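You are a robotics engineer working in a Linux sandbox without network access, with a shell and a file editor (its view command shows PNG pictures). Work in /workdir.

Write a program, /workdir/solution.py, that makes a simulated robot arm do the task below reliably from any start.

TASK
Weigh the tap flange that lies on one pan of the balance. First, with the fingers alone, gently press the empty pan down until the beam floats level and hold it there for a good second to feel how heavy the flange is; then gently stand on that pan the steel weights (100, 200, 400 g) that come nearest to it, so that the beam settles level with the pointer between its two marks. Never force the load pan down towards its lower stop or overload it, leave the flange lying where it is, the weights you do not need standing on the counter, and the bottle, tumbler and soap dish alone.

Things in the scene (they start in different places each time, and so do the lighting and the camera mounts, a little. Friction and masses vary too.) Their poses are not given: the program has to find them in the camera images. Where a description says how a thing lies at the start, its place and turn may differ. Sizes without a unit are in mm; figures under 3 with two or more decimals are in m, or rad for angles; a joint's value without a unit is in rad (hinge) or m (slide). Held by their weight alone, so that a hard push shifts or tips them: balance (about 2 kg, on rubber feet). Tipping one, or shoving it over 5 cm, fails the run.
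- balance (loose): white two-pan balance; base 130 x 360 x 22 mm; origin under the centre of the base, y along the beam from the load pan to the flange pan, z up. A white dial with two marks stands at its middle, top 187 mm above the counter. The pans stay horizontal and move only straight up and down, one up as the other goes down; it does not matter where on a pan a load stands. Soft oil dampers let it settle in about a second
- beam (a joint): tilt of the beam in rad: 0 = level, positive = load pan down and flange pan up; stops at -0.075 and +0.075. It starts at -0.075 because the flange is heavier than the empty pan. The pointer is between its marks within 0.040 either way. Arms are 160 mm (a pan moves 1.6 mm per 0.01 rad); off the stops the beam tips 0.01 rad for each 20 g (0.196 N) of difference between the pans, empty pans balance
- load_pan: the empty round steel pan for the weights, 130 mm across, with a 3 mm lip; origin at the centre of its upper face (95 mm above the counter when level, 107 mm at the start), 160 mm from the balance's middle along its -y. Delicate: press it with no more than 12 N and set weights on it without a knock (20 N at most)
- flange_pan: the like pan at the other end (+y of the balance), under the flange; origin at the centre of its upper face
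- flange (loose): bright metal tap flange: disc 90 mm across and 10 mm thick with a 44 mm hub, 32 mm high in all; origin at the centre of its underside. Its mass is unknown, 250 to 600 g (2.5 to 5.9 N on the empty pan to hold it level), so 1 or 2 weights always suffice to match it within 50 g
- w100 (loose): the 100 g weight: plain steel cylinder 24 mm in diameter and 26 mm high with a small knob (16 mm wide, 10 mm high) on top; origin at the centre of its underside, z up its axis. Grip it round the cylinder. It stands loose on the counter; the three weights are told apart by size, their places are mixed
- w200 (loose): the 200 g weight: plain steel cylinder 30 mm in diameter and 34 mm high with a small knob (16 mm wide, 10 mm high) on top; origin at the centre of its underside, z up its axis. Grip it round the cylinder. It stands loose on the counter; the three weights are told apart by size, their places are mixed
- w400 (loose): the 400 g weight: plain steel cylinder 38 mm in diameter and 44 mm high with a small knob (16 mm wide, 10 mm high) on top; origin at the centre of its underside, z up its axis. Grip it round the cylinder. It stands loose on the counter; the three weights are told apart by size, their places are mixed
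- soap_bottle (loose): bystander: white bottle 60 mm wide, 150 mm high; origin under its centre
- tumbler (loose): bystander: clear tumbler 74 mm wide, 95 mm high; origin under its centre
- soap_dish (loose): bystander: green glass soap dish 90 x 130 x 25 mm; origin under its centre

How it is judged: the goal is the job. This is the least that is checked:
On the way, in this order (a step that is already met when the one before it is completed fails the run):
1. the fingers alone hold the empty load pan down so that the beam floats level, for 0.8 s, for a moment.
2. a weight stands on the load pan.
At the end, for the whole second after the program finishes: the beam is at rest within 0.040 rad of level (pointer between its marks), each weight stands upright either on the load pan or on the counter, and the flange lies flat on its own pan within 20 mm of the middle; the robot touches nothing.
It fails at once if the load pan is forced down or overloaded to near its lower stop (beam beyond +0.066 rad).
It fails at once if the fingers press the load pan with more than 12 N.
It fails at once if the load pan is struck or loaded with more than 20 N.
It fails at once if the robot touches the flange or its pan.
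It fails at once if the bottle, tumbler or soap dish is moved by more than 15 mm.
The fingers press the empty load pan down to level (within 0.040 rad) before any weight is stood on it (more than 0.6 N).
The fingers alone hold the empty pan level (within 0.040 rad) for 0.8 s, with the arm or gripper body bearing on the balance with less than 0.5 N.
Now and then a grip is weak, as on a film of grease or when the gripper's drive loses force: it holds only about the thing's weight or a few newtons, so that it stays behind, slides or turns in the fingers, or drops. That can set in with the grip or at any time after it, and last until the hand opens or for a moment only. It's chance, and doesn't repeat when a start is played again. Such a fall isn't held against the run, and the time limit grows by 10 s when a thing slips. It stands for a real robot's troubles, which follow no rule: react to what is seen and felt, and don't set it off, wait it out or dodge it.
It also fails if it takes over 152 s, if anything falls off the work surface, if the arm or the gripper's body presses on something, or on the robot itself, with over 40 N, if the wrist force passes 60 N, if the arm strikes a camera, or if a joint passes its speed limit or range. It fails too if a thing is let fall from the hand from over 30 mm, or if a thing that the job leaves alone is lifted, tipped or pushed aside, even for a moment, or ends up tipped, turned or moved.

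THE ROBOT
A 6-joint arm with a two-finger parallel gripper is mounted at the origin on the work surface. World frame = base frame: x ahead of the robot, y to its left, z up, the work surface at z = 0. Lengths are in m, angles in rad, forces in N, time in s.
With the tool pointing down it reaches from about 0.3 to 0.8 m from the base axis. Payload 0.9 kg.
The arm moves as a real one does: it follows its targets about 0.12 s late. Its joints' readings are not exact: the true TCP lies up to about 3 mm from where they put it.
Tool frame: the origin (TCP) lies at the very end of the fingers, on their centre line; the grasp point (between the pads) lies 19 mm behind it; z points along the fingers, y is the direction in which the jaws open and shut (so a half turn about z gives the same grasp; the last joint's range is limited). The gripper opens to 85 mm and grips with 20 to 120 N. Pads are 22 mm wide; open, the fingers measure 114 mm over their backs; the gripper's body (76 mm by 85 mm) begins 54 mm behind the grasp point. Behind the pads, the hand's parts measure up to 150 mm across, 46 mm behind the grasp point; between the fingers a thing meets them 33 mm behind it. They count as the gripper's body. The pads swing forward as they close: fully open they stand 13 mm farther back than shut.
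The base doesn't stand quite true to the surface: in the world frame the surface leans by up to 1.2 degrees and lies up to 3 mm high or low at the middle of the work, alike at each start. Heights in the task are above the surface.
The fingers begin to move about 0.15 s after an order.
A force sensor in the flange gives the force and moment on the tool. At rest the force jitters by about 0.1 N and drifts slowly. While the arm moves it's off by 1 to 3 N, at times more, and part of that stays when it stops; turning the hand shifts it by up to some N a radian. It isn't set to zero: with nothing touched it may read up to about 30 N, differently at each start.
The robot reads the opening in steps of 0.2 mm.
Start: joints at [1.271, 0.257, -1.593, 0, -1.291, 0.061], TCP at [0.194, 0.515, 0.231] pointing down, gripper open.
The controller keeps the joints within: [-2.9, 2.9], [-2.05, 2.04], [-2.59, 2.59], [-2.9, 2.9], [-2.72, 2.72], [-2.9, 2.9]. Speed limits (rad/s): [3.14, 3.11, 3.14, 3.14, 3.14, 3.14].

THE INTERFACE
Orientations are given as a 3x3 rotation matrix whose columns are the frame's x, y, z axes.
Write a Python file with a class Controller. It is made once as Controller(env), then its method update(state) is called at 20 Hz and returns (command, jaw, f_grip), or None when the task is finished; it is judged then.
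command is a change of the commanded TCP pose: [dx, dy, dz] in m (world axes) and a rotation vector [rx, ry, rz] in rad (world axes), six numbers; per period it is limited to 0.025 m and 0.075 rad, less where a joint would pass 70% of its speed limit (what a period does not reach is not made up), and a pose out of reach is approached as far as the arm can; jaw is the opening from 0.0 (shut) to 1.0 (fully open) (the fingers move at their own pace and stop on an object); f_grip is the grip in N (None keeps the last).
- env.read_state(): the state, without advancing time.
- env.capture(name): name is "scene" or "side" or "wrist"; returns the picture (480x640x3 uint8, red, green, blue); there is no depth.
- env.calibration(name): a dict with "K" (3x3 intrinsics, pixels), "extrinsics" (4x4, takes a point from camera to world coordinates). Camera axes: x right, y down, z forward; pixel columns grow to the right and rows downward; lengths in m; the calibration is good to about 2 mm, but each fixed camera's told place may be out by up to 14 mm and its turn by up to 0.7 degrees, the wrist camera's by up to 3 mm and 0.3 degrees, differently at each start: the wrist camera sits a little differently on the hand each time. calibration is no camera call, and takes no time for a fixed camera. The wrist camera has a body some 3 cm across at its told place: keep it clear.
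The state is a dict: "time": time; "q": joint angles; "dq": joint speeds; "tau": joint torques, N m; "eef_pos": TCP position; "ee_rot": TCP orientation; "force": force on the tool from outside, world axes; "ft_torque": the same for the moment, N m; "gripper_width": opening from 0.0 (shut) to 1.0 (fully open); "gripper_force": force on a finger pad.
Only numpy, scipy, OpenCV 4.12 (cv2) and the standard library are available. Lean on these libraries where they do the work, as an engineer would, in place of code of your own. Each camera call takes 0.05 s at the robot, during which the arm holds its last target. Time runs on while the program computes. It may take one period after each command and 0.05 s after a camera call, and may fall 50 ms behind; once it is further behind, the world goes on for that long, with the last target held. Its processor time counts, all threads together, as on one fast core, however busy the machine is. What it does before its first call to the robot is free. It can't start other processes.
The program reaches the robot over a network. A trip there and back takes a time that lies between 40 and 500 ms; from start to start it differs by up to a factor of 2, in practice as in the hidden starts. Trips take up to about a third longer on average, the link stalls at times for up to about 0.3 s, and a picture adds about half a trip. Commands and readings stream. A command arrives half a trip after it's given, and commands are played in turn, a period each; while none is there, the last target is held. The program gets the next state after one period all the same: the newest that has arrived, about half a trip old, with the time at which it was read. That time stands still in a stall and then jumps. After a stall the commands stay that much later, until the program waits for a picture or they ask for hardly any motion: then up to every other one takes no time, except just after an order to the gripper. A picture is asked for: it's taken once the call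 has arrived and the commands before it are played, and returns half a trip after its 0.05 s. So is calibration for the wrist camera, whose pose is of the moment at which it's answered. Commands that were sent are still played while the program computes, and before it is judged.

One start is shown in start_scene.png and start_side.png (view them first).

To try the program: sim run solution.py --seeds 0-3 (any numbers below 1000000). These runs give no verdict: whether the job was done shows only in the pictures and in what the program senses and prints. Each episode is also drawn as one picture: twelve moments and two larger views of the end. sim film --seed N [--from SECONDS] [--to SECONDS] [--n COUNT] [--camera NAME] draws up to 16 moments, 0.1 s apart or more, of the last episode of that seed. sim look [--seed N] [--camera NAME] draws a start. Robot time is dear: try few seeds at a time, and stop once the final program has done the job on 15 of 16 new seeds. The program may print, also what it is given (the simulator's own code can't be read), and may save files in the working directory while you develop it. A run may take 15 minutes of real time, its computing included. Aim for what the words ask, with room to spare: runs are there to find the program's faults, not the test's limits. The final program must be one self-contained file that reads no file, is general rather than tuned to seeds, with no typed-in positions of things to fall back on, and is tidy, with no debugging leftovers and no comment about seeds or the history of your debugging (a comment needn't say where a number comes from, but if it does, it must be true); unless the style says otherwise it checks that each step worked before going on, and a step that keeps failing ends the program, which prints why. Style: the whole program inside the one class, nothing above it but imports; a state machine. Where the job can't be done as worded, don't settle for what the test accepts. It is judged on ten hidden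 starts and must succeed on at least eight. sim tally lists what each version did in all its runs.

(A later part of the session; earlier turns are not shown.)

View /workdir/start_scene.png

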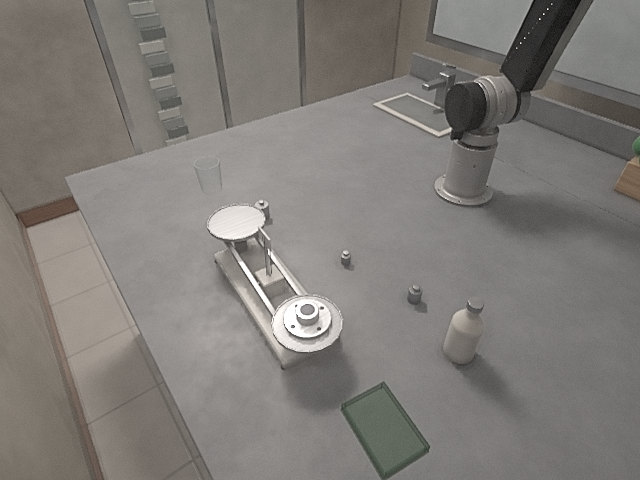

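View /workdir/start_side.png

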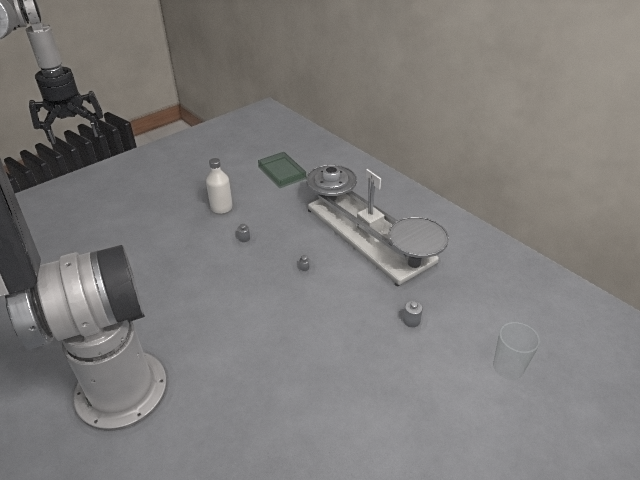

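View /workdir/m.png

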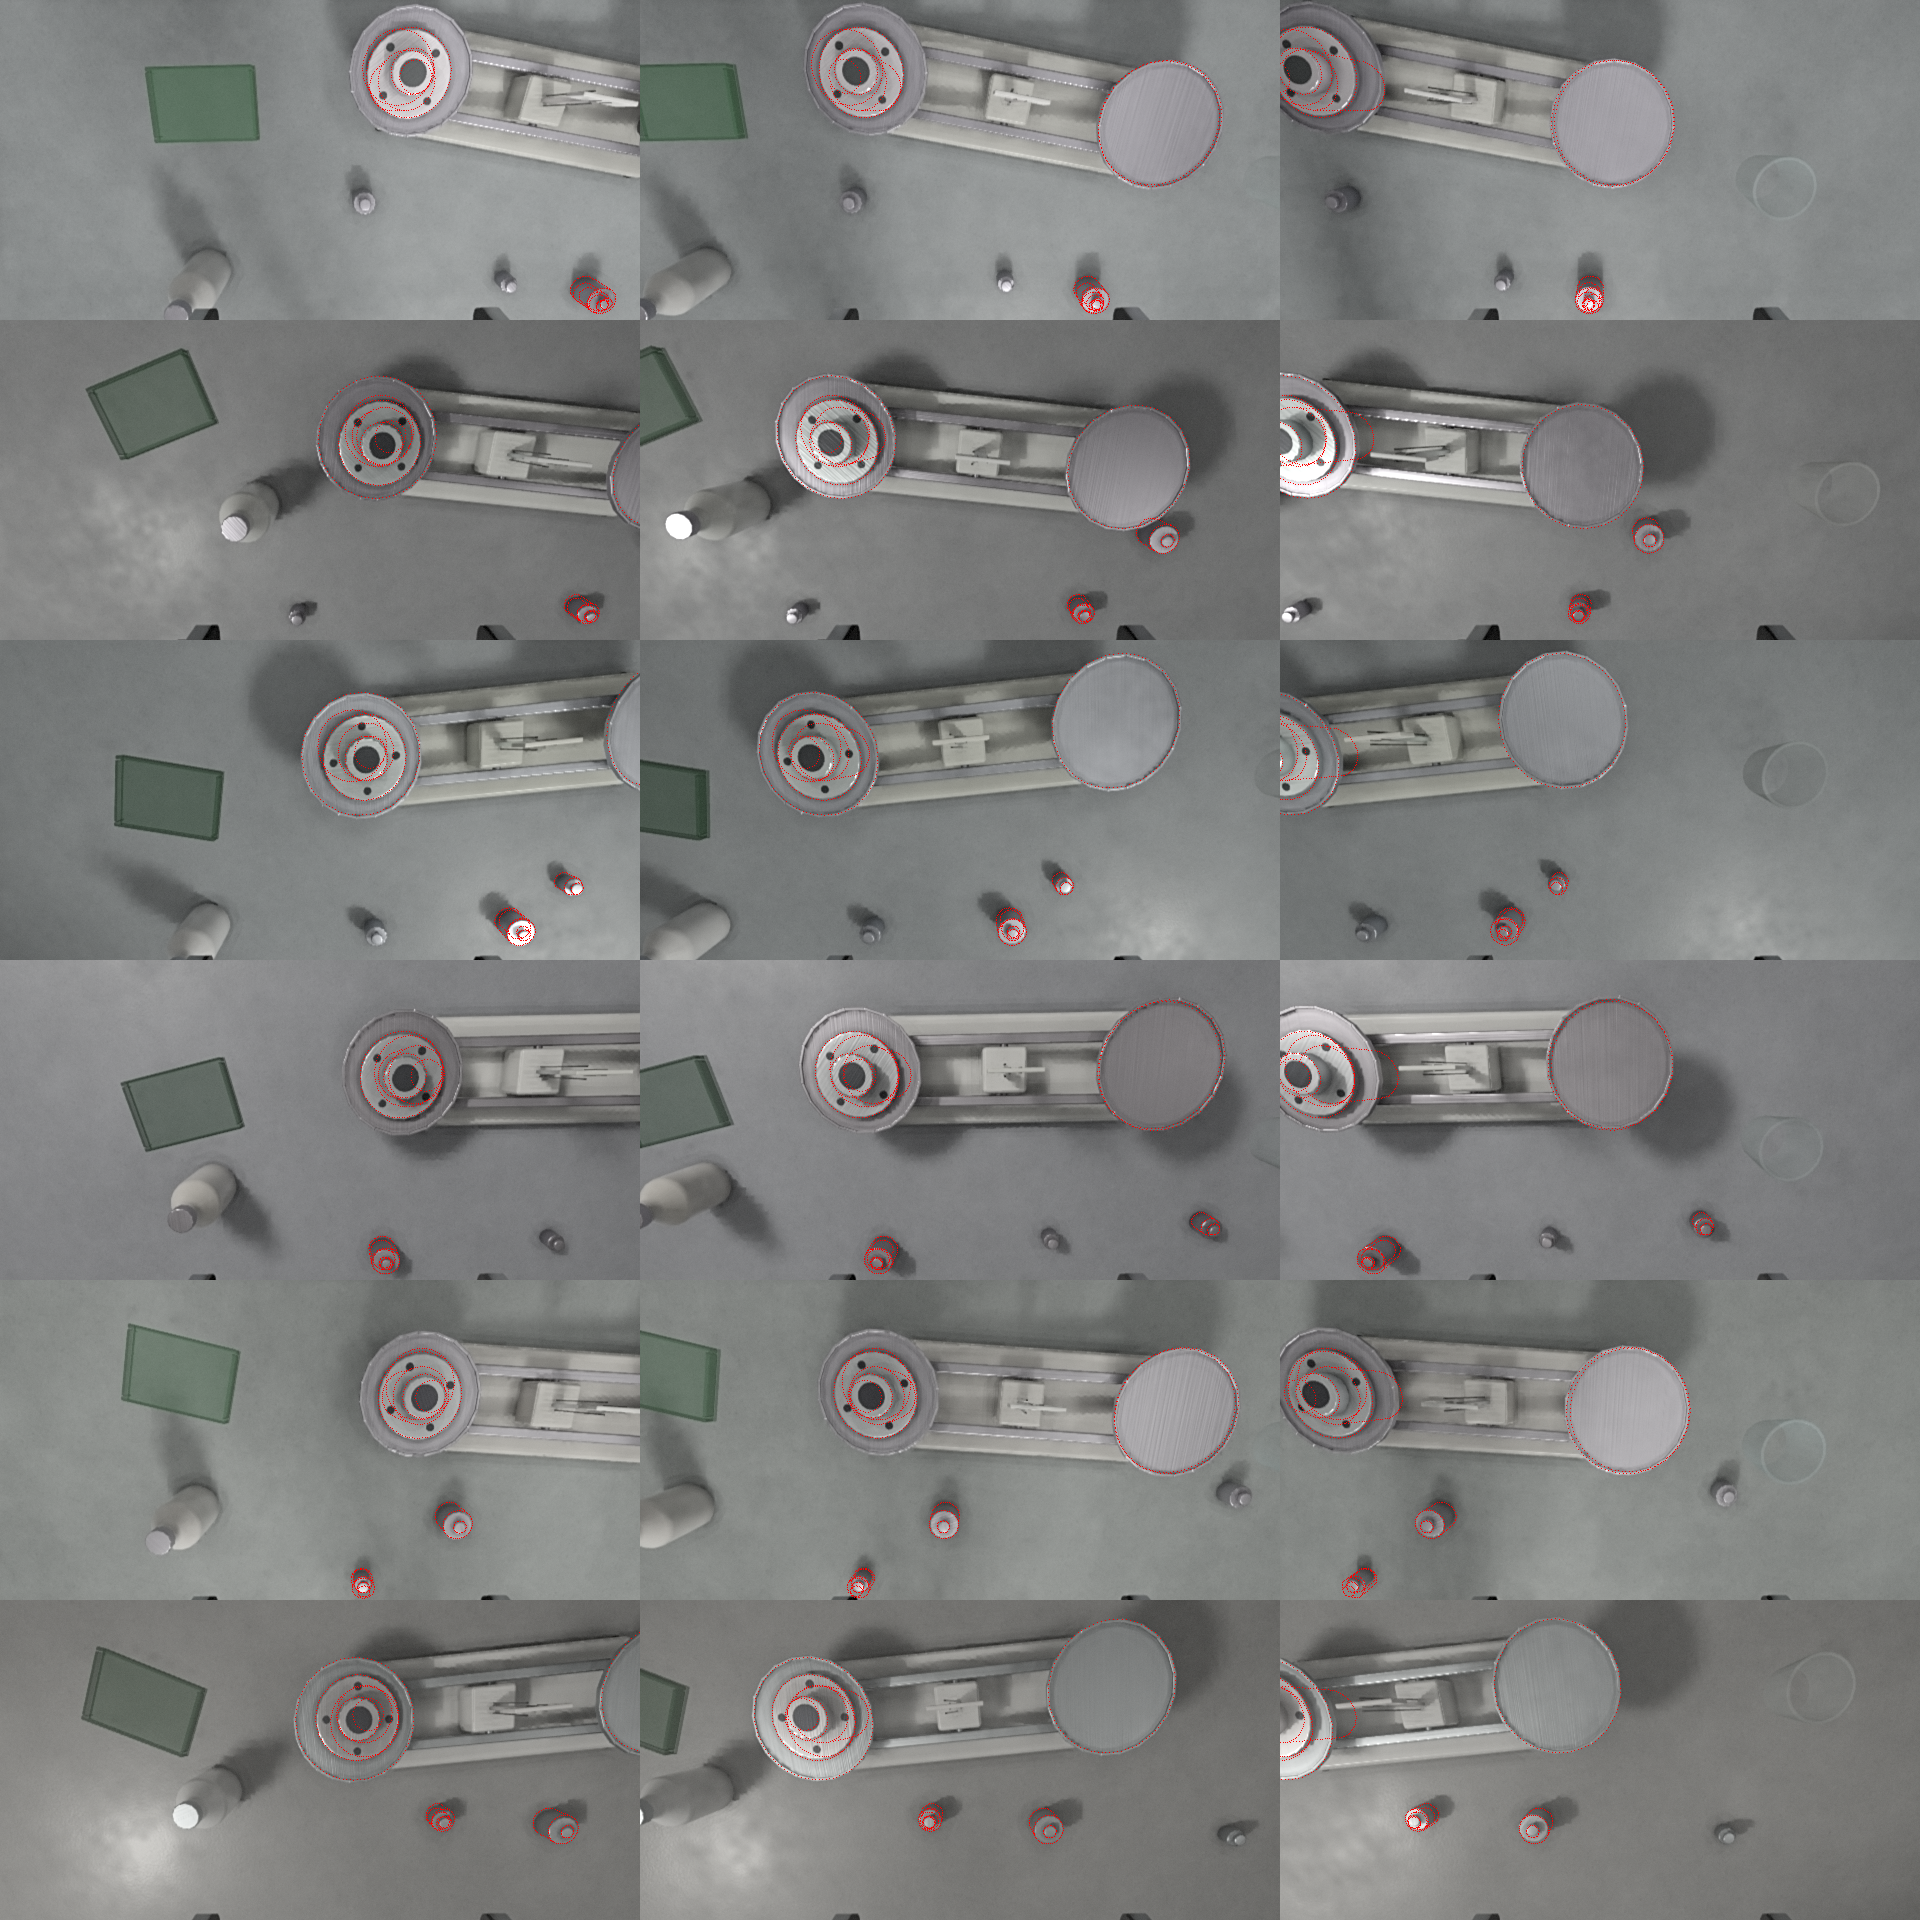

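```bash
cd /workdir; cat > solution.py <<'E'
import itertools

import cv2
import numpy as np
from scipy import optimize
from scipy.spatial.transform import Rotation


class Controller:
    """Weighs the flange by feel, then balances it with the steel weights.

    A state machine: each state is a generator method that yields one robot
    command per period and returns the name of the next state.
    Lengths are in m, masses in g, forces in N.
    """

    PERIOD = 0.05
    TIME_LIMIT = 152.0
    GRAM = 0.00981

    # Round things, as stacks of coaxial cylinders (radius, bottom, top).
    WEIGHTS = {100: ((0.012, 0, 0.026), (0.008, 0.026, 0.036)),
               200: ((0.015, 0, 0.034), (0.008, 0.034, 0.044)),
               400: ((0.019, 0, 0.044), (0.008, 0.044, 0.054))}
    PAN = ((0.065, 0.003, 0.003),)
    FLANGE = ((0.045, 0.010, 0.010), (0.022, 0.032, 0.032))
    BOTTLE = ((0.030, 0, 0.100), (0.015, 0.135, 0.150))
    TUMBLER = ((0.0355, 0.095, 0.095),)

    # The balance. "Sink" is how far the load pan is below its upper stop.
    ARM = 0.160
    PAN_HEIGHT = 0.107
    LEVEL_SINK = 0.012
    GRAMS_PER_SINK = 20 / 0.0016

    # The hand. Boxes are (half x, half y, distance behind the TCP at which they begin).
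    MAX_OPENING = 0.085
    GRIP = 50.0
    JAW_ROOM = 0.022
    TIP_HEIGHT = {100: 0.008, 200: 0.010, 400: 0.014}
    HAND_BOXES = ((0.020, 0.075, 0.045), (0.040, 0.045, 0.070))
    TRAVEL_HEIGHT = 0.23

    # Vision: the area searched, its grid, and the picture rows that the fingers leave free.
    AREA = ((0.22, 0.90), (-0.58, 0.58))
    CELL = 0.0015
    FREE_ROWS = 305
    SURVEY = ((0.53, 0.22, 0.44), (0.60, 0.0, 0.44), (0.55, -0.22, 0.44))

    def __init__(self, env):
        cv2.setNumThreads(1)
        self.env = env
        self.state = env.read_state()
        camera = env.calibration("wrist")
        self.K = np.array(camera["K"])
        self.mount = np.linalg.inv(self.tool_pose(self.state)) @ np.array(camera["extrinsics"])

        self.pos = np.array(self.state["eef_pos"], float)
        self.rot = Rotation.from_matrix(self.state["ee_rot"])
        self.opening = self.MAX_OPENING
        self.setbacks = {}

        self.pan = self.flange_pan = None   # centres of the pans' faces at the start, as seen
        self.pan_view = None                # reference picture of the load pan at its upper stop
        self.stop_z = None                  # TCP height at which the fingertips meet that pan
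        self.bystanders = []                # (xy, radius, top)
        self.weights = {}                   # mass -> centre of its underside, as seen
        self.flange_mass = None
        self.job = None                     # the weight being moved
        self.hold = None                    # its underside in the tool frame
        self.tilt = 0.0

        self.steps = self.survey()

    def update(self, state):
        self.state = state
        while self.steps is not None:
            try:
                return next(self.steps)
            except StopIteration as end:
                self.steps = getattr(self, end.value)() if end.value else None
        return None

    # ------------------------------------------------------------------ states

    def survey(self):
        """Finds the balance, the bystanders and the weights from above."""
        shift = np.array([-0.04, 0.02, 0.0]) * self.setbacks.get("survey", 0)
        views = []
        for place in self.SURVEY:
            yield from self.move(place + shift, self.pointing(0.0), speed=0.5)
            views.append((yield from self.look()))
        if not self.find_balance(views):
            return self.retry("survey", "the balance was not found")
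        self.find_bystanders(views)
        self.weights = self.find_weights(views)
        if not self.weights:
            return self.retry("survey", "the three weights were not found")
        return "locate_pan"

    def locate_pan(self):
        """Measures the load pan from close by."""
        views = []
        for side in (-1, 1):
            views.append((yield from self.look_at_pan(side)))
        pan, score = self.fit(views, self.PAN, self.pan, (10, 6, 4, 3))
        self.say(f"pan {self.pan} {pan} {score}")
        if score < 0.3 or np.linalg.norm(pan - self.pan) > 0.015:
            return self.retry("survey", "the load pan is not where it was seen")
        self.pan, self.pan_view = pan, views[-1]
        return "touch_pan"

    def touch_pan(self):
        """Lowers the shut fingers until they meet the empty pan."""
        self.opening = 0.0
        yield from self.move([*self.pan[:2], self.pos[2]])
        yield from self.move(self.pan + [0, 0, 0.010], speed=0.12)
        yield from self.wait_for_jaws()
        self.tare = yield from self.feel(0.7)
        heights, forces = [], []

        def touching():
            heights.append(self.state["eef_pos"][2])
            forces.append(self.state["force"][2] - self.tare)
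            return len(forces) > 5 and np.median(forces[-5:]) > 0.65

        if not (yield from self.creep(self.pan[2] - 0.010, 0.004, touching)):
            yield from self.move(self.pan + [0, 0, 0.03], speed=0.05)
            return self.retry("touch_pan", "the fingers did not meet the load pan")
        free = np.nonzero(np.array(forces) < 0.45)[0]
        self.stop_z = heights[free[-1]] if len(free) else heights[0]
        self.say(f"stop {self.stop_z} seen {self.pan[2]}")
        return "hold_level"

    def hold_level(self):
        """Holds the beam level with the fingers and feels the flange's weight."""
        yield from self.creep(self.stop_z - self.LEVEL_SINK, 0.006)
        yield from self.settle()
        yield from self.wait(0.6)
        pressing = yield from self.feel(1.6)
        sink = self.stop_z - self.state["eef_pos"][2]
        yield from self.creep(self.stop_z + 0.003, 0.006)
        yield from self.settle()
        yield from self.wait(0.3)
        free = yield from self.feel(1.0)
        force = pressing - (self.tare + free) / 2
        self.flange_mass = force / self.GRAM + (self.LEVEL_SINK - sink) * self.GRAMS_PER_SINK
        self.say(f"tare {self.tare} press {pressing} free {free} sink {sink}")
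        yield from self.move(self.pan + [0, 0, 0.04], speed=0.1)
        if abs(free - self.tare) > 0.6 or not 190 < self.flange_mass < 660:
            return self.retry("touch_pan", "the force on the pan gave no believable weight")
        self.say(f"the flange feels like {self.flange_mass:.0f} g")
        return "plan"

    def plan(self):
        """Picks the next weight to move: spare ones off the pan, then wanted ones on, lightest first."""
        loaded, wanted = self.loaded(), self.nearest_set(self.flange_mass)
        moves = sorted(loaded - wanted) + sorted(wanted - loaded)
        yield from self.rise()
        if not moves:
            return "read_beam"
        self.job = moves[0]
        return "locate_weight"

    def locate_weight(self):
        """Measures the weight from two close views and checks its size."""
        self.opening = self.MAX_OPENING
        seen = self.weights[self.job]
        yaw, self.tilt = self.best_grasp(seen, self.job)
        rot = self.pointing(yaw)
        views = []
        for offset in ([-0.03, 0.07, 0], [-0.02, -0.03, 0]):
            place = seen + rot.apply(offset)
            yield from self.travel([*place[:2], seen[2] + 0.13], rot)
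            views.append((yield from self.look()))
        fits = {mass: self.fit(views, shape, seen, (10, 6, 3, 2)) for mass, shape in self.WEIGHTS.items()}
        self.say(f"{self.job} {seen} {fits} {yaw} {self.tilt}")
        mass = max(fits, key=lambda m: fits[m][1])
        if mass != self.job or fits[mass][1] < 0.3:
            return self.retry("search", f"the {self.job} g weight is not where it was seen")
        self.weights[mass] = fits[mass][0]
        return "grasp"

    def grasp(self):
        """Grips the weight round its cylinder."""
        base = self.touch_frame(self.weights[self.job])
        yaw, self.tilt = self.best_grasp(self.weights[self.job], self.job)
        tcp, rot = self.grasp_pose(base, self.job, yaw, self.tilt)
        self.opening = self.diameter(self.job) + self.JAW_ROOM
        yield from self.travel([*tcp[:2], self.pos[2]], rot)
        yield from self.move(tcp + [0, 0, 0.05], speed=0.2)
        yield from self.wait_for_jaws()
        blocked = yield from self.move(tcp, speed=0.06, stop=self.pushed_up(6.0))
        if not blocked:
            yield from self.settle()
            self.opening = 0.0
            yield from self.wait_for_jaws()
        if blocked or not self.holding():
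            yield from self.let_go()
            return self.retry("search", f"the {self.job} g weight could not be gripped")
        self.hold = rot.inv().apply(base - self.state["eef_pos"])
        return "carry"

    def carry(self):
        """Carries the weight to just above its new place."""
        def lost():
            return not self.holding()

        self.goal = self.spot_on_pan()
        yaw = self.best_yaw(self.goal, self.job, self.tilt)
        rot = self.pointing(yaw, self.tilt)
        above = self.touch_frame(self.goal) - rot.apply(self.hold) + [0, 0, 0.010]
        gate = self.pan + 0.13 * self.front()
        legs = [(self.pos, self.rot), (gate, rot), (above, rot)]
        height = max(self.clear_height(legs), above[2])
        yield from self.move(self.pos + [0, 0, 0.02], speed=0.06, stop=lost)
        yield from self.look()
        for place, turn in legs:
            if (yield from self.move([*place[:2], height], turn, speed=0.2, stop=lost)):
                break
        else:
            yield from self.move(above, speed=0.08, stop=lost)
        yield from self.look()
        if lost():
            yield from self.let_go()
            return self.retry("search", f"the {self.job} g weight slipped from the fingers")
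        return "set_down"

    def set_down(self):
        """Lowers the weight with the pan until the pan bears it, and lets go."""
        load = sum(self.loaded()) + self.job
        sink = np.clip(self.expected_sink(load), 0.002, self.LEVEL_SINK)
        base_z = self.stop_z - sink
        yield from self.feel(0.5)
        yield from self.creep(base_z - self.rot.apply(self.hold)[2], 0.008)
        yield from self.settle()
        yield from self.feel(0.5)
        yield from self.let_go()
        self.weights[self.job] = self.goal
        return "plan"

    def search(self):
        self.say("search")
        yield from self.rise()
        return None

    def read_beam(self):
        """Reads the beam's tilt from how far the load pan has sunk."""
        self.opening = self.MAX_OPENING
        view = yield from self.look_at_pan(1)
        sink = self.measure_sink(view)
        self.say(f"sink {sink}, expected {self.expected_sink(sum(self.loaded()))}")
        return None

    # ------------------------------------------------------------- bookkeeping

    def say(self, text):
        print(f"{self.state['time']:6.1f} s  {text}")

    def retry(self, state, reason, tries=3):
        """Names the state that tries again, or ends the program when it has done so too often."""
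        self.setbacks[state] = self.setbacks.get(state, 0) + 1
        if self.setbacks[state] > tries:
            self.say(f"giving up: {reason}")
            return None
        self.say(f"trying again: {reason}")
        return state

    def nearest_set(self, mass):
        sets = [set(c) for n in (1, 2) for c in itertools.combinations(self.WEIGHTS, n)]
        return min(sets, key=lambda s: abs(sum(s) - mass))

    def loaded(self):
        return {m for m, p in self.weights.items() if p[2] > self.pan[2] - self.PAN_HEIGHT / 2}

    def expected_sink(self, load):
        return max(0.0, self.LEVEL_SINK + (load - self.flange_mass) / self.GRAMS_PER_SINK)

    def diameter(self, mass):
        return 2 * self.WEIGHTS[mass][0][0]

    def touch_frame(self, seen):
        """Corrects a seen point by the camera's height error, known from touching the pan."""
        return seen + [0, 0, self.stop_z - self.pan[2]]

    def front(self):
        """The horizontal unit vector across the beam, towards the robot."""
        along = self.flange_pan - self.pan
        across = np.array([-along[1], along[0], 0]) / np.hypot(*along[:2])
        return -across if across @ self.pan > 0 else across

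    def spot_on_pan(self):
        """A place on the load pan: the far side if it is empty, else opposite to what stands there."""
        others = [self.weights[m] for m in self.loaded()]
        away = self.pan - np.mean(others, axis=0) if others else -self.front()
        return self.pan + np.r_[0.030 * away[:2] / np.hypot(*away[:2]), 0]

    # ------------------------------------------------------------------ motion

    @staticmethod
    def tool_pose(state):
        pose = np.eye(4)
        pose[:3, :3], pose[:3, 3] = state["ee_rot"], state["eef_pos"]
        return pose

    @staticmethod
    def pointing(yaw, tilt=0.0):
        """The tool pointing down, its camera side turned to yaw, tilted about the jaws' axis."""
        return Rotation.from_euler("ZYX", [yaw, tilt, np.pi])

    def command(self, shift=(0, 0, 0), turn=(0, 0, 0)):
        self.pos = self.pos + shift
        self.rot = Rotation.from_rotvec(turn) * self.rot
        return [*shift, *turn], self.opening / self.MAX_OPENING, self.GRIP

    def move(self, pos, rot=None, speed=0.35, stop=None):
        """A smooth straight move at the given peak speed; returns True if stop() cut it short."""
        shift = np.array(pos, float) - self.pos
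        turn = np.zeros(3) if rot is None else (rot * self.rot.inv()).as_rotvec()
        length = np.linalg.norm(shift)
        if length < 1e-4 and np.linalg.norm(turn) < 1e-3:
            return False
        duration = max(np.pi / 2 * max(length / min(speed, 0.45), np.linalg.norm(turn) / 1.3), 2 * np.sqrt(length))
        progress = (1 - np.cos(np.linspace(0, np.pi, int(duration / self.PERIOD) + 3))) / 2
        for part in np.diff(progress):
            if stop and stop():
                return True
            yield self.command(part * shift, part * turn)
        return False

    def creep(self, z, speed, stop=None):
        """A slow, steady vertical move; returns True if stop() cut it short."""
        while abs(z - self.pos[2]) > 1e-6:
            if stop and stop():
                return True
            step = speed * self.PERIOD
            yield self.command((0, 0, float(np.clip(z - self.pos[2], -step, step))))
        return False

    def rise(self):
        """Goes straight up until the hand is above the load pan's weights."""
        yield from self.move([*self.pos[:2], max(self.pos[2], self.pan[2] + 0.075)], speed=0.25)

    def travel(self, pos, rot):
        """Goes to a pose over everything that is in the way."""
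        height = max(self.clear_height([(self.pos, self.rot), (pos, rot)]), pos[2])
        if height > self.pos[2]:
            yield from self.move([*self.pos[:2], height])
        yield from self.move([*pos[:2], height], rot)

    def wait(self, seconds):
        for _ in range(round(seconds / self.PERIOD)):
            yield self.command()

    def settle(self):
        """Waits until the readings show the arm at rest at its target."""
        calm = 0
        for _ in range(40):
            near = np.linalg.norm(self.state["eef_pos"] - self.pos) < 0.002
            calm = calm + 1 if near and np.abs(self.state["dq"]).max() < 0.01 else 0
            if calm >= 2:
                return
            yield self.command()

    def width(self):
        return self.state["gripper_width"] * self.MAX_OPENING

    def wait_for_jaws(self):
        """Waits until the fingers have reached their opening or stand still on something."""
        widths = []
        for _ in range(60):
            widths.append(self.width())
            pressing = self.opening == 0 and self.state["gripper_force"] > 0.5 * self.GRIP
            still = len(widths) > (4 if pressing else 35) and np.ptp(widths[-5:]) < 0.0003
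            if still or abs(widths[-1] - self.opening) < 0.002:
                return
            yield self.command()

    def holding(self):
        return abs(self.width() - self.diameter(self.job)) < 0.003

    def let_go(self):
        self.opening = self.diameter(self.job) + self.JAW_ROOM
        self.hold = None
        yield from self.wait_for_jaws()

    def feel(self, seconds):
        """The mean upward force on the tool while the arm stands still."""
        readings = {}
        for _ in range(round(seconds / self.PERIOD)):
            yield self.command()
            readings[self.state["time"]] = self.state["force"][2]
        return float(np.mean(list(readings.values())))

    def pushed_up(self, limit):
        """A stop condition: the upward force has grown by more than limit."""
        start = self.state["force"][2]
        return lambda: self.state["force"][2] - start > limit

    # --------------------------------------------------------------- clearance

    def obstacles(self, with_pan=True):
        """Everything that stands on the counter but the weight being moved, as rows (x, y, radius, top)."""
        ground = self.pan[2] - self.PAN_HEIGHT
        middle, half = (self.pan + self.flange_pan)[:2] / 2, (self.flange_pan - self.pan)[:2] / 2
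        across = self.front()[:2]
        rows = [[*self.flange_pan[:2], 0.072, ground + 0.130], [*middle, 0.036, ground + 0.190]]
        if with_pan:
            rows.append([*self.pan[:2], 0.067, ground + 0.111])
        for t in np.linspace(-1, 1, 17):
            rows.append([*(middle + 0.8 * t * half), 0.042, ground + 0.075])
            rows += [[*(middle + t * half + side * 0.045 * across), 0.023, ground + 0.030] for side in (-1, 1)]
        rows += [[*xy, radius, top] for xy, radius, top in self.bystanders]
        rows += [[*p[:2], self.diameter(m) / 2, p[2] + self.WEIGHTS[m][1][2]]
                 for m, p in self.weights.items() if m != self.job]
        return np.array(rows)

    def hand_points(self, opening):
        """Points on the lower edges of the fingers, the hand's parts and the camera, in the tool frame."""
        points = []
        for hx, hy, back in ((0.012, opening / 2 + 0.015, 0.0), (0.014, opening / 2 + 0.024, 0.025), *self.HAND_BOXES):
            points += [[x * hx, y * hy, -back] for x in np.linspace(-1, 1, 5) for y in np.linspace(-1, 1, 7)
                       if abs(x) == 1 or abs(y) == 1]
        points += [self.mount[:3, 3] + [x, y, 0.02] for x in (-0.02, 0, 0.02) for y in (-0.02, 0, 0.02)]
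        return np.array(points)

    @staticmethod
    def gaps(points, obstacles):
        """Horizontal and vertical gaps between every point and every obstacle."""
        beside = np.linalg.norm(points[:, None, :2] - obstacles[:, :2], axis=2) - obstacles[:, 2]
        return beside, points[:, None, 2] - obstacles[:, 3]

    def clear_height(self, poses):
        """The lowest TCP height at which the hand and its load pass over everything along the poses."""
        hand, obstacles = self.hand_points(self.MAX_OPENING), self.obstacles()
        if self.hold is not None:
            hand = np.vstack([hand, self.hold + [[-0.02, 0, 0], [0.02, 0, 0]]])
        height = 0.0
        for (p0, r0), (p1, r1) in zip(poses, poses[1:]):
            turn = (r1 * r0.inv()).as_rotvec()
            for t in np.linspace(0, 1, 16):
                place = np.r_[(1 - t) * np.array(p0[:2]) + t * np.array(p1[:2]), 0]
                beside, over = self.gaps((Rotation.from_rotvec(t * turn) * r0).apply(hand) + place, obstacles)
                height = max(height, 0.015 - over[beside < 0.025].min(initial=1))
        return height

    def grasp_pose(self, base, mass, yaw, tilt):
        rot = self.pointing(yaw, tilt)
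        pads = base + [0, 0, self.TIP_HEIGHT[mass] + 0.010 + 0.010 * abs(np.sin(tilt))]
        return pads + rot.apply([0, 0, 0.010]), rot

    def best_grasp(self, base, mass, tilts=(0.0, -0.3, 0.3)):
        """The (yaw, tilt) that keeps the hand clear of everything round a weight standing at base."""
        hand = self.hand_points(self.diameter(mass) + self.JAW_ROOM)
        obstacles = self.obstacles(with_pan=base[2] < self.pan[2] - self.PAN_HEIGHT / 2)
        obstacles = obstacles[np.linalg.norm(obstacles[:, :2] - base[:2], axis=1) - obstacles[:, 2] < 0.16]

        def merit(choice):
            tcp, rot = self.grasp_pose(base, mass, *choice)
            room = np.maximum(*self.gaps(rot.apply(hand) + tcp, obstacles)).min(initial=0.022)
            return room - 0.002 * abs(choice[0]) - 0.025 * abs(choice[1])

        return max(itertools.product(np.linspace(-1.8, 1.8, 25), tilts), key=merit)

    def best_yaw(self, base, mass, tilt):
        return self.best_grasp(base, mass, (tilt,))[0]

    # ------------------------------------------------------------------ vision

    def look(self):
        """Takes a wrist picture once the arm is at rest."""
        yield from self.settle()
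        image = self.env.capture("wrist")
        self.state = self.env.read_state()
        return self.make_view(image, self.tool_pose(self.state) @ self.mount)

    def look_at_pan(self, side):
        place = self.pan + [-0.035, 0.06 * side, 0.125]
        yield from self.travel(place, self.pointing(0.0))
        yield from self.move(place)
        return (yield from self.look())

    def make_view(self, image, pose):
        grey = cv2.cvtColor(image, cv2.COLOR_RGB2GRAY).astype(np.float32)
        grey = 100 * np.log(cv2.GaussianBlur(grey, (0, 0), 0.8) + 15)
        grad = np.dstack([cv2.Sobel(grey, -1, 1, 0), cv2.Sobel(grey, -1, 0, 1)]) / 8
        return {"grey": grey, "grad": grad, "eye": pose[:3, 3], "rows": self.FREE_ROWS,
                "P": self.K @ np.linalg.inv(pose)[:3]}

    @staticmethod
    def project(view, points):
        h = points @ view["P"][:, :3].T + view["P"][:, 3]
        return h[..., :2] / h[..., 2:]

    def ring_votes(self, views, shape, z):
        """A map over AREA of how well the pictures show the shape's top rims when it stands at height z."""
        (x0, x1), (y0, y1) = self.AREA
        size = int((y1 - y0) / self.CELL), int((x1 - x0) / self.CELL)
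        total, seen = np.zeros((2, size[1], size[0]), np.float32)
        flags = cv2.INTER_LINEAR | cv2.WARP_INVERSE_MAP
        for radius, _, top in shape:
            r = int(radius / self.CELL)
            v, u = np.mgrid[-r - 3:r + 4, -r - 3:r + 4]
            band = np.exp(-0.5 * (np.hypot(u, v) - radius / self.CELL) ** 2)
            kernel = (band / band.sum() * np.exp(2j * np.arctan2(v, u))).astype(np.complex64)
            plane = np.array([[0, self.CELL, x0], [self.CELL, 0, y0], [0, 0, z + top], [0, 0, 1]])
            for view in views:
                grey, warp = view["grey"][:view["rows"]], view["P"] @ plane
                flat = cv2.warpPerspective(grey, warp, size, flags=flags, borderMode=cv2.BORDER_REPLICATE)
                inside = cv2.warpPerspective(np.ones_like(grey), warp, size, flags=flags)
                gu, gv = cv2.Sobel(flat, -1, 1, 0) / 8, cv2.Sobel(flat, -1, 0, 1) / 8
                scale = inside / (gu * gu + gv * gv + 1.5)
                vote = (cv2.filter2D((gu * gu - gv * gv) * scale, -1, kernel.real.copy())
                        + cv2.filter2D(2 * gu * gv * scale, -1, kernel.imag.copy()))
                total += cv2.dilate(vote, np.ones((5, 5), np.uint8))
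                seen += cv2.blur(inside, (2 * r, 2 * r))
        return total / np.maximum(seen + 0.3 * len(shape), 1)

    def candidates(self, views, shape, z, count, allowed=lambda place: True):
        """The most likely places of a shape that stands at about height z, best first."""
        votes = cv2.GaussianBlur(self.ring_votes(views, shape, z), (0, 0), 1.5)
        rows, cols = np.nonzero((votes == cv2.dilate(votes, np.ones((25, 25), np.uint8))) & (votes > 0.1))
        places = (np.array([self.AREA[0][0] + rows[i] * self.CELL, self.AREA[1][0] + cols[i] * self.CELL, z])
                  for i in np.argsort(-votes[rows, cols]))
        return list(itertools.islice(filter(allowed, places), count))

    @staticmethod
    def outline(shape, eye):
        """The edge points of a shape that are seen from eye (in the shape's frame), and their tangents."""
        points, tangents = [], []
        away = np.hypot(*eye[:2])
        for i, (r, bottom, top) in enumerate(shape):
            a = np.linspace(0, 2 * np.pi, int(np.clip(r * 2500, 24, 100)), endpoint=False)
            out, round_ = np.c_[np.cos(a), np.sin(a), 0 * a], np.c_[-np.sin(a), np.cos(a), 0 * a]
            p, t = [r * out + [0, 0, top]], [round_]
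            if i == 0 and top > bottom and away > 1.5 * r:
                facing = out @ eye > r
                p.append(r * out[facing] + [0, 0, bottom])
                t.append(round_[facing])
                z = np.linspace(bottom, top, int(min(away / abs(eye[2]), 1) * (top - bottom) / 0.003) + 2)[1:-1]
                for side in (-1, 1):
                    b = np.arctan2(eye[1], eye[0]) + side * np.arccos(r / away)
                    p.append(np.c_[r * np.cos(b) + 0 * z, r * np.sin(b) + 0 * z, z])
                    t.append(np.tile([0.0, 0.0, 1.0], (len(z), 1)))
            p, t = np.vstack(p), np.vstack(t)
            for r_above, _, top_above in shape[i + 1:]:
                through = p + (eye - p) * ((top_above - p[:, 2]) / (eye[2] - p[:, 2]))[:, None]
                visible = np.hypot(through[:, 0], through[:, 1]) > r_above + 0.001
                p, t = p[visible], t[visible]
            points.append(p)
            tangents.append(t)
        return np.vstack(points), np.vstack(tangents)

    def match_edges(self, view, shape, pos, reach):
        """Looks for picture edges within reach pixels of the shape's outline."""
        points, tangents = self.outline(shape, view["eye"] - pos)
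        pixels = self.project(view, points + pos)
        along = self.project(view, points + pos + 1e-4 * tangents) - pixels
        normals = along[:, ::-1] * [1, -1] / np.linalg.norm(along, axis=1)[:, None]
        inside = (pixels > 4).all(axis=1) & (pixels < [635, view["rows"]]).all(axis=1)
        if inside.sum() < 8:
            return None
        points, pixels, normals = points[inside], pixels[inside], normals[inside]
        steps = np.linspace(-reach, reach, int(8 * reach) + 1)
        lines = (pixels[:, None] + steps[:, None] * normals[:, None]).astype(np.float32)
        grad = cv2.remap(view["grad"], lines, None, cv2.INTER_LINEAR)
        power = (grad * grad).sum(axis=2)
        aligned = 2 * (grad * normals[:, None]).sum(axis=2) ** 2 - power
        strength = np.sqrt(np.maximum(aligned, 0))
        best = np.arange(len(points)), np.argmax(strength * np.exp(-(steps / reach) ** 2), axis=1)
        return {"points": points, "normals": normals, "edges": lines[best],
                "trust": strength[best] / (strength[best] + 2),
                "support": (aligned / (power + 4))[:, len(steps) // 2]}

    def fit(self, views, shape, start, reaches=(5, 3, 2, 1.5), z_sigma=0.01):
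        """Fits a shape's position to the pictures' edges; returns it and the share of outline confirmed."""
        pos = np.array(start, float)
        for reach in reaches:
            matches = [(v, m) for v in views if (m := self.match_edges(v, shape, pos, reach))]
            if not matches:
                return pos, 0.0

            def residuals(p):
                gaps = [m["trust"] * ((self.project(v, m["points"] + p) - m["edges"]) * m["normals"]).sum(axis=1)
                        for v, m in matches]
                return np.r_[np.concatenate(gaps), (p[2] - start[2]) / z_sigma]

            pos = optimize.least_squares(residuals, pos, loss="soft_l1", f_scale=reach / 4,
                                         x_scale=0.001, max_nfev=6).x
        support = [m["support"] for v in views if (m := self.match_edges(v, shape, pos, 1))]
        return pos, float(np.concatenate(support).mean()) if support else 0.0

    def find_balance(self, views):
        """Finds the flange, its pan, and the empty pan two arms' lengths from it."""
        low = self.PAN_HEIGHT - 2 * self.LEVEL_SINK
        flanges = [self.fit(views, self.FLANGE, p) for p in self.candidates(views, self.FLANGE, low, 2)]
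        flange, score = max(flanges, key=lambda f: f[1], default=(None, 0))
        if score < 0.4:
            return False
        self.flange_pan = self.fit(views, self.PAN, flange, (8, 5, 3, 2))[0]
        places = self.candidates(views, self.PAN, self.PAN_HEIGHT, 2,
                                 lambda p: abs(np.linalg.norm(p - self.flange_pan) - 2 * self.ARM) < 0.02)
        self.pan, score = max((self.fit(views, self.PAN, p) for p in places), key=lambda f: f[1], default=(None, 0))
        return score > 0.4

    def off_balance(self, place, margin):
        """Whether a place is farther than margin from the line between the pans' centres."""
        along, offset = (self.flange_pan - self.pan)[:2], (place - self.pan)[:2]
        return np.linalg.norm(offset - np.clip(offset @ along / (along @ along), 0, 1) * along) > margin

    def find_bystanders(self, views):
        """Finds the two tall bystanders; the soap dish is lower than any part of the hand but the fingertips."""
        self.bystanders = []
        for shape in (self.BOTTLE, self.TUMBLER):
            def free(place):
                return self.off_balance(place, 0.09) and all(
                    np.linalg.norm(place[:2] - xy) > 0.05 for xy, _, _ in self.bystanders)

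            fits = [self.fit(views, shape, p, z_sigma=0.002) for p in self.candidates(views, shape, 0.0, 4, free)]
            place, score = max(fits, key=lambda f: f[1], default=(None, 0))
            self.say(f"bystander {place} {score} {[round(f[1],2) for f in fits]}")
            if score > 0.2:
                self.bystanders.append((place[:2], shape[0][0] + 0.008, shape[-1][2] + 0.008))

    def find_weights(self, views):
        """Finds the three weights and tells them apart by size; empty if one is missing."""
        def free(place):
            return self.off_balance(place, 0.07) and all(
                np.linalg.norm(place[:2] - xy) > radius for xy, radius, _ in self.bystanders)

        options = []
        for shape in self.WEIGHTS.values():
            options.append([self.fit(views, shape, p) for p in self.candidates(views, shape, 0.0, 6, free)])
        distinct = [trio for trio in itertools.product(*options)
                    if all(np.linalg.norm(a[0] - b[0]) > 0.025 for a, b in itertools.combinations(trio, 2))]
        best = max(distinct, key=lambda trio: sum(score for _, score in trio), default=None)
        self.say(f"weights {best}")
        if best is None or min(score for _, score in best) < 0.3:
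            return {}
        return {mass: place for mass, (place, _) in zip(self.WEIGHTS, best)}

    def measure_sink(self, view):
        """How far the load pan's rim has sunk since the reference picture, and how well it matches there."""
        a, r = np.meshgrid(np.linspace(0, 2 * np.pi, 180, endpoint=False), np.linspace(0.061, 0.068, 15))
        rim = self.pan + np.dstack([r * np.cos(a), r * np.sin(a), 0.003 + 0 * a])

        def profile(v, sink):
            band = cv2.remap(v["grey"], self.project(v, rim - [0, 0, sink]).astype(np.float32), None, cv2.INTER_LINEAR)
            slope = np.diff(band, axis=0)
            return slope / np.sqrt((slope ** 2).sum(axis=0) + 10)

        reference = profile(self.pan_view, 0)
        sinks = np.arange(-0.003, 0.027, 0.0002)
        scores = [(reference * profile(view, s)).sum(axis=0).mean() for s in sinks]
        return sinks[np.argmax(scores)], max(scores)
E
cat > mkdev.sh <<'E'
cat solution.py > dev.py
cat >> dev.py <<'X'

import pickle
np.set_printoptions(precision=4, suppress=True, linewidth=200)
Base = Controller
class Controller(Base):
    def __init__(s, env):
        s.tr=[]; s.shots=[]
        super().__init__(env)
    def make_view(s, image, pose):
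        s.shots.append(dict(im=image,pose=pose,st=s.state,name=s.steps.__name__,job=s.job,hold=getattr(s,'hold',None)))
        return super().make_view(image,pose)
    def update(s, st):
        try: out=super().update(st)
        except Exception:
            import traceback; print(traceback.format_exc()); out=None
        s.tr.append(dict(st,name=s.steps.__name__ if s.steps else '',cmd=s.pos.copy(),opening=s.opening))
        if out is None:
            tag='%06d'%(int(s.shots[0]['im'].sum())%1000000); print('TAG',tag)
            keep={k:v for k,v in s.__dict__.items() if k not in('env','steps')}
            pickle.dump(keep,open(f'd/r_{tag}.pkl','wb'))
        return out
X
E
sh mkdev.sh; sim run dev.py --seeds 7-8
```

```text
seed 7: ran (70.86 s, 1.66 s of it while the program computed)
  peaks (forces smoothed over 0.04 s; joint_speed as a share of its limit): {'wrist_N': 19.53, 'joint_speed': 0.37}
  printed:
       7.6 s  bystander [ 0.5058  0.3515 -0.0021] 0.5667125747847228 [0.57, 0.15, 0.11, 0.13]
       7.6 s  bystander [ 0.5828 -0.4184 -0.0005] 0.4166468344644565 [0.42, 0.2, 0.17, 0.2]
       7.6 s  weights ((array([ 0.4629, -0.1787,  0.0013]), 0.5864098466667885), (array([ 0.5131, -0.0413,  0.002 ]), 0.5966704939423308), (array([0.4717, 0.1458, 0.0026]), 0.6307297044847477))
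      13.4 s  pan [ 0.6154 -0.0921  0.1079] [ 0.6164 -0.0921  0.1062] 0.7730268711439416
      18.7 s  stop 0.1097389259155651 seen 0.10617098535141675
      27.1 s  tare 0.8203958625866683 press 6.294610456724594 free 0.7586803938804325 sink 0.011386074235746654
      27.7 s  the flange feels like 569 g
      32.2 s  200 [ 0.5131 -0.0413  0.002 ] {100: (array([ 0.5148, -0.0417,  0.0027]), 0.39540295624511174), 200: (array([ 0.514 , -0.0412, -0.0023]), 0.5895306031090457), 400: (array([ 0.5099, -0.0406, -0.006 ]), 0.18364501441622888)} -0.15000000000000013 -0.3
      50.9 s  400 [0.4717 0.1458 0.0026] {100: (array([0.4705, 0.1459, 0.0102]), 0.3595969712911049), 200: (array([0.471 , 0.1454, 0.003 ]), 0.38869968494505996), 400: (array([ 0.471 ,  0.1458, -0.0025]), 0.5642520208713041)} -2.220446049250313e-16 0.0
      69.3 s  sink (np.float64(0.01740000000000001), np.float32(0.7981376)), expected 0.01449251804010104
    TAG 090538
seed 8: ran (52.62 s, 1.51 s of it while the program computed)
  peaks (forces smoothed over 0.04 s; joint_speed as a share of its limit): {'wrist_N': 20.96, 'joint_speed': 0.33}
  printed:
       7.6 s  bystander [0.4199 0.3745 0.0098] 0.5259464707132017 [0.53, 0.17, 0.12, 0.14]
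       7.6 s  bystander [ 0.6294 -0.3989 -0.0036] 0.5734913786501498 [0.57, 0.18, 0.21, 0.17]
       7.6 s  weights ((array([ 0.479 , -0.1253, -0.0011]), 0.5312817955132375), (array([0.4108, 0.1397, 0.0006]), 0.41102101985434625), (array([ 0.4195, -0.0542,  0.0004]), 0.5364914130325055))
      13.3 s  pan [ 0.6804 -0.1477  0.1068] [ 0.6829 -0.146   0.1062] 0.7321477197552219
      18.6 s  stop 0.11015640643202093 seen 0.1062122367396659
      27.0 s  tare 5.182151643418308 press 9.032904221837244 free 4.667094503993242 sink 0.011465012819728504
      27.6 s  the flange feels like 425 g
      32.5 s  400 [ 0.4195 -0.0542  0.0004] {100: (array([ 0.4213, -0.0537,  0.0095]), 0.38871859328625114), 200: (array([ 0.4225, -0.0564,  0.0105]), 0.35594613094754113), 400: (array([ 0.4221, -0.0545, -0.0032]), 0.5743820843231575)} -2.220446049250313e-16 0.0
      51.2 s  sink (np.float64(0.011400000000000007), np.float32(0.90668386)), expected 0.00996221038848309
    TAG 476632
seed 7 drawn, picture: /workdir/pics/film_15_7.png
seed 8 drawn, picture: /workdir/pics/film_15_8.png
2 run
```

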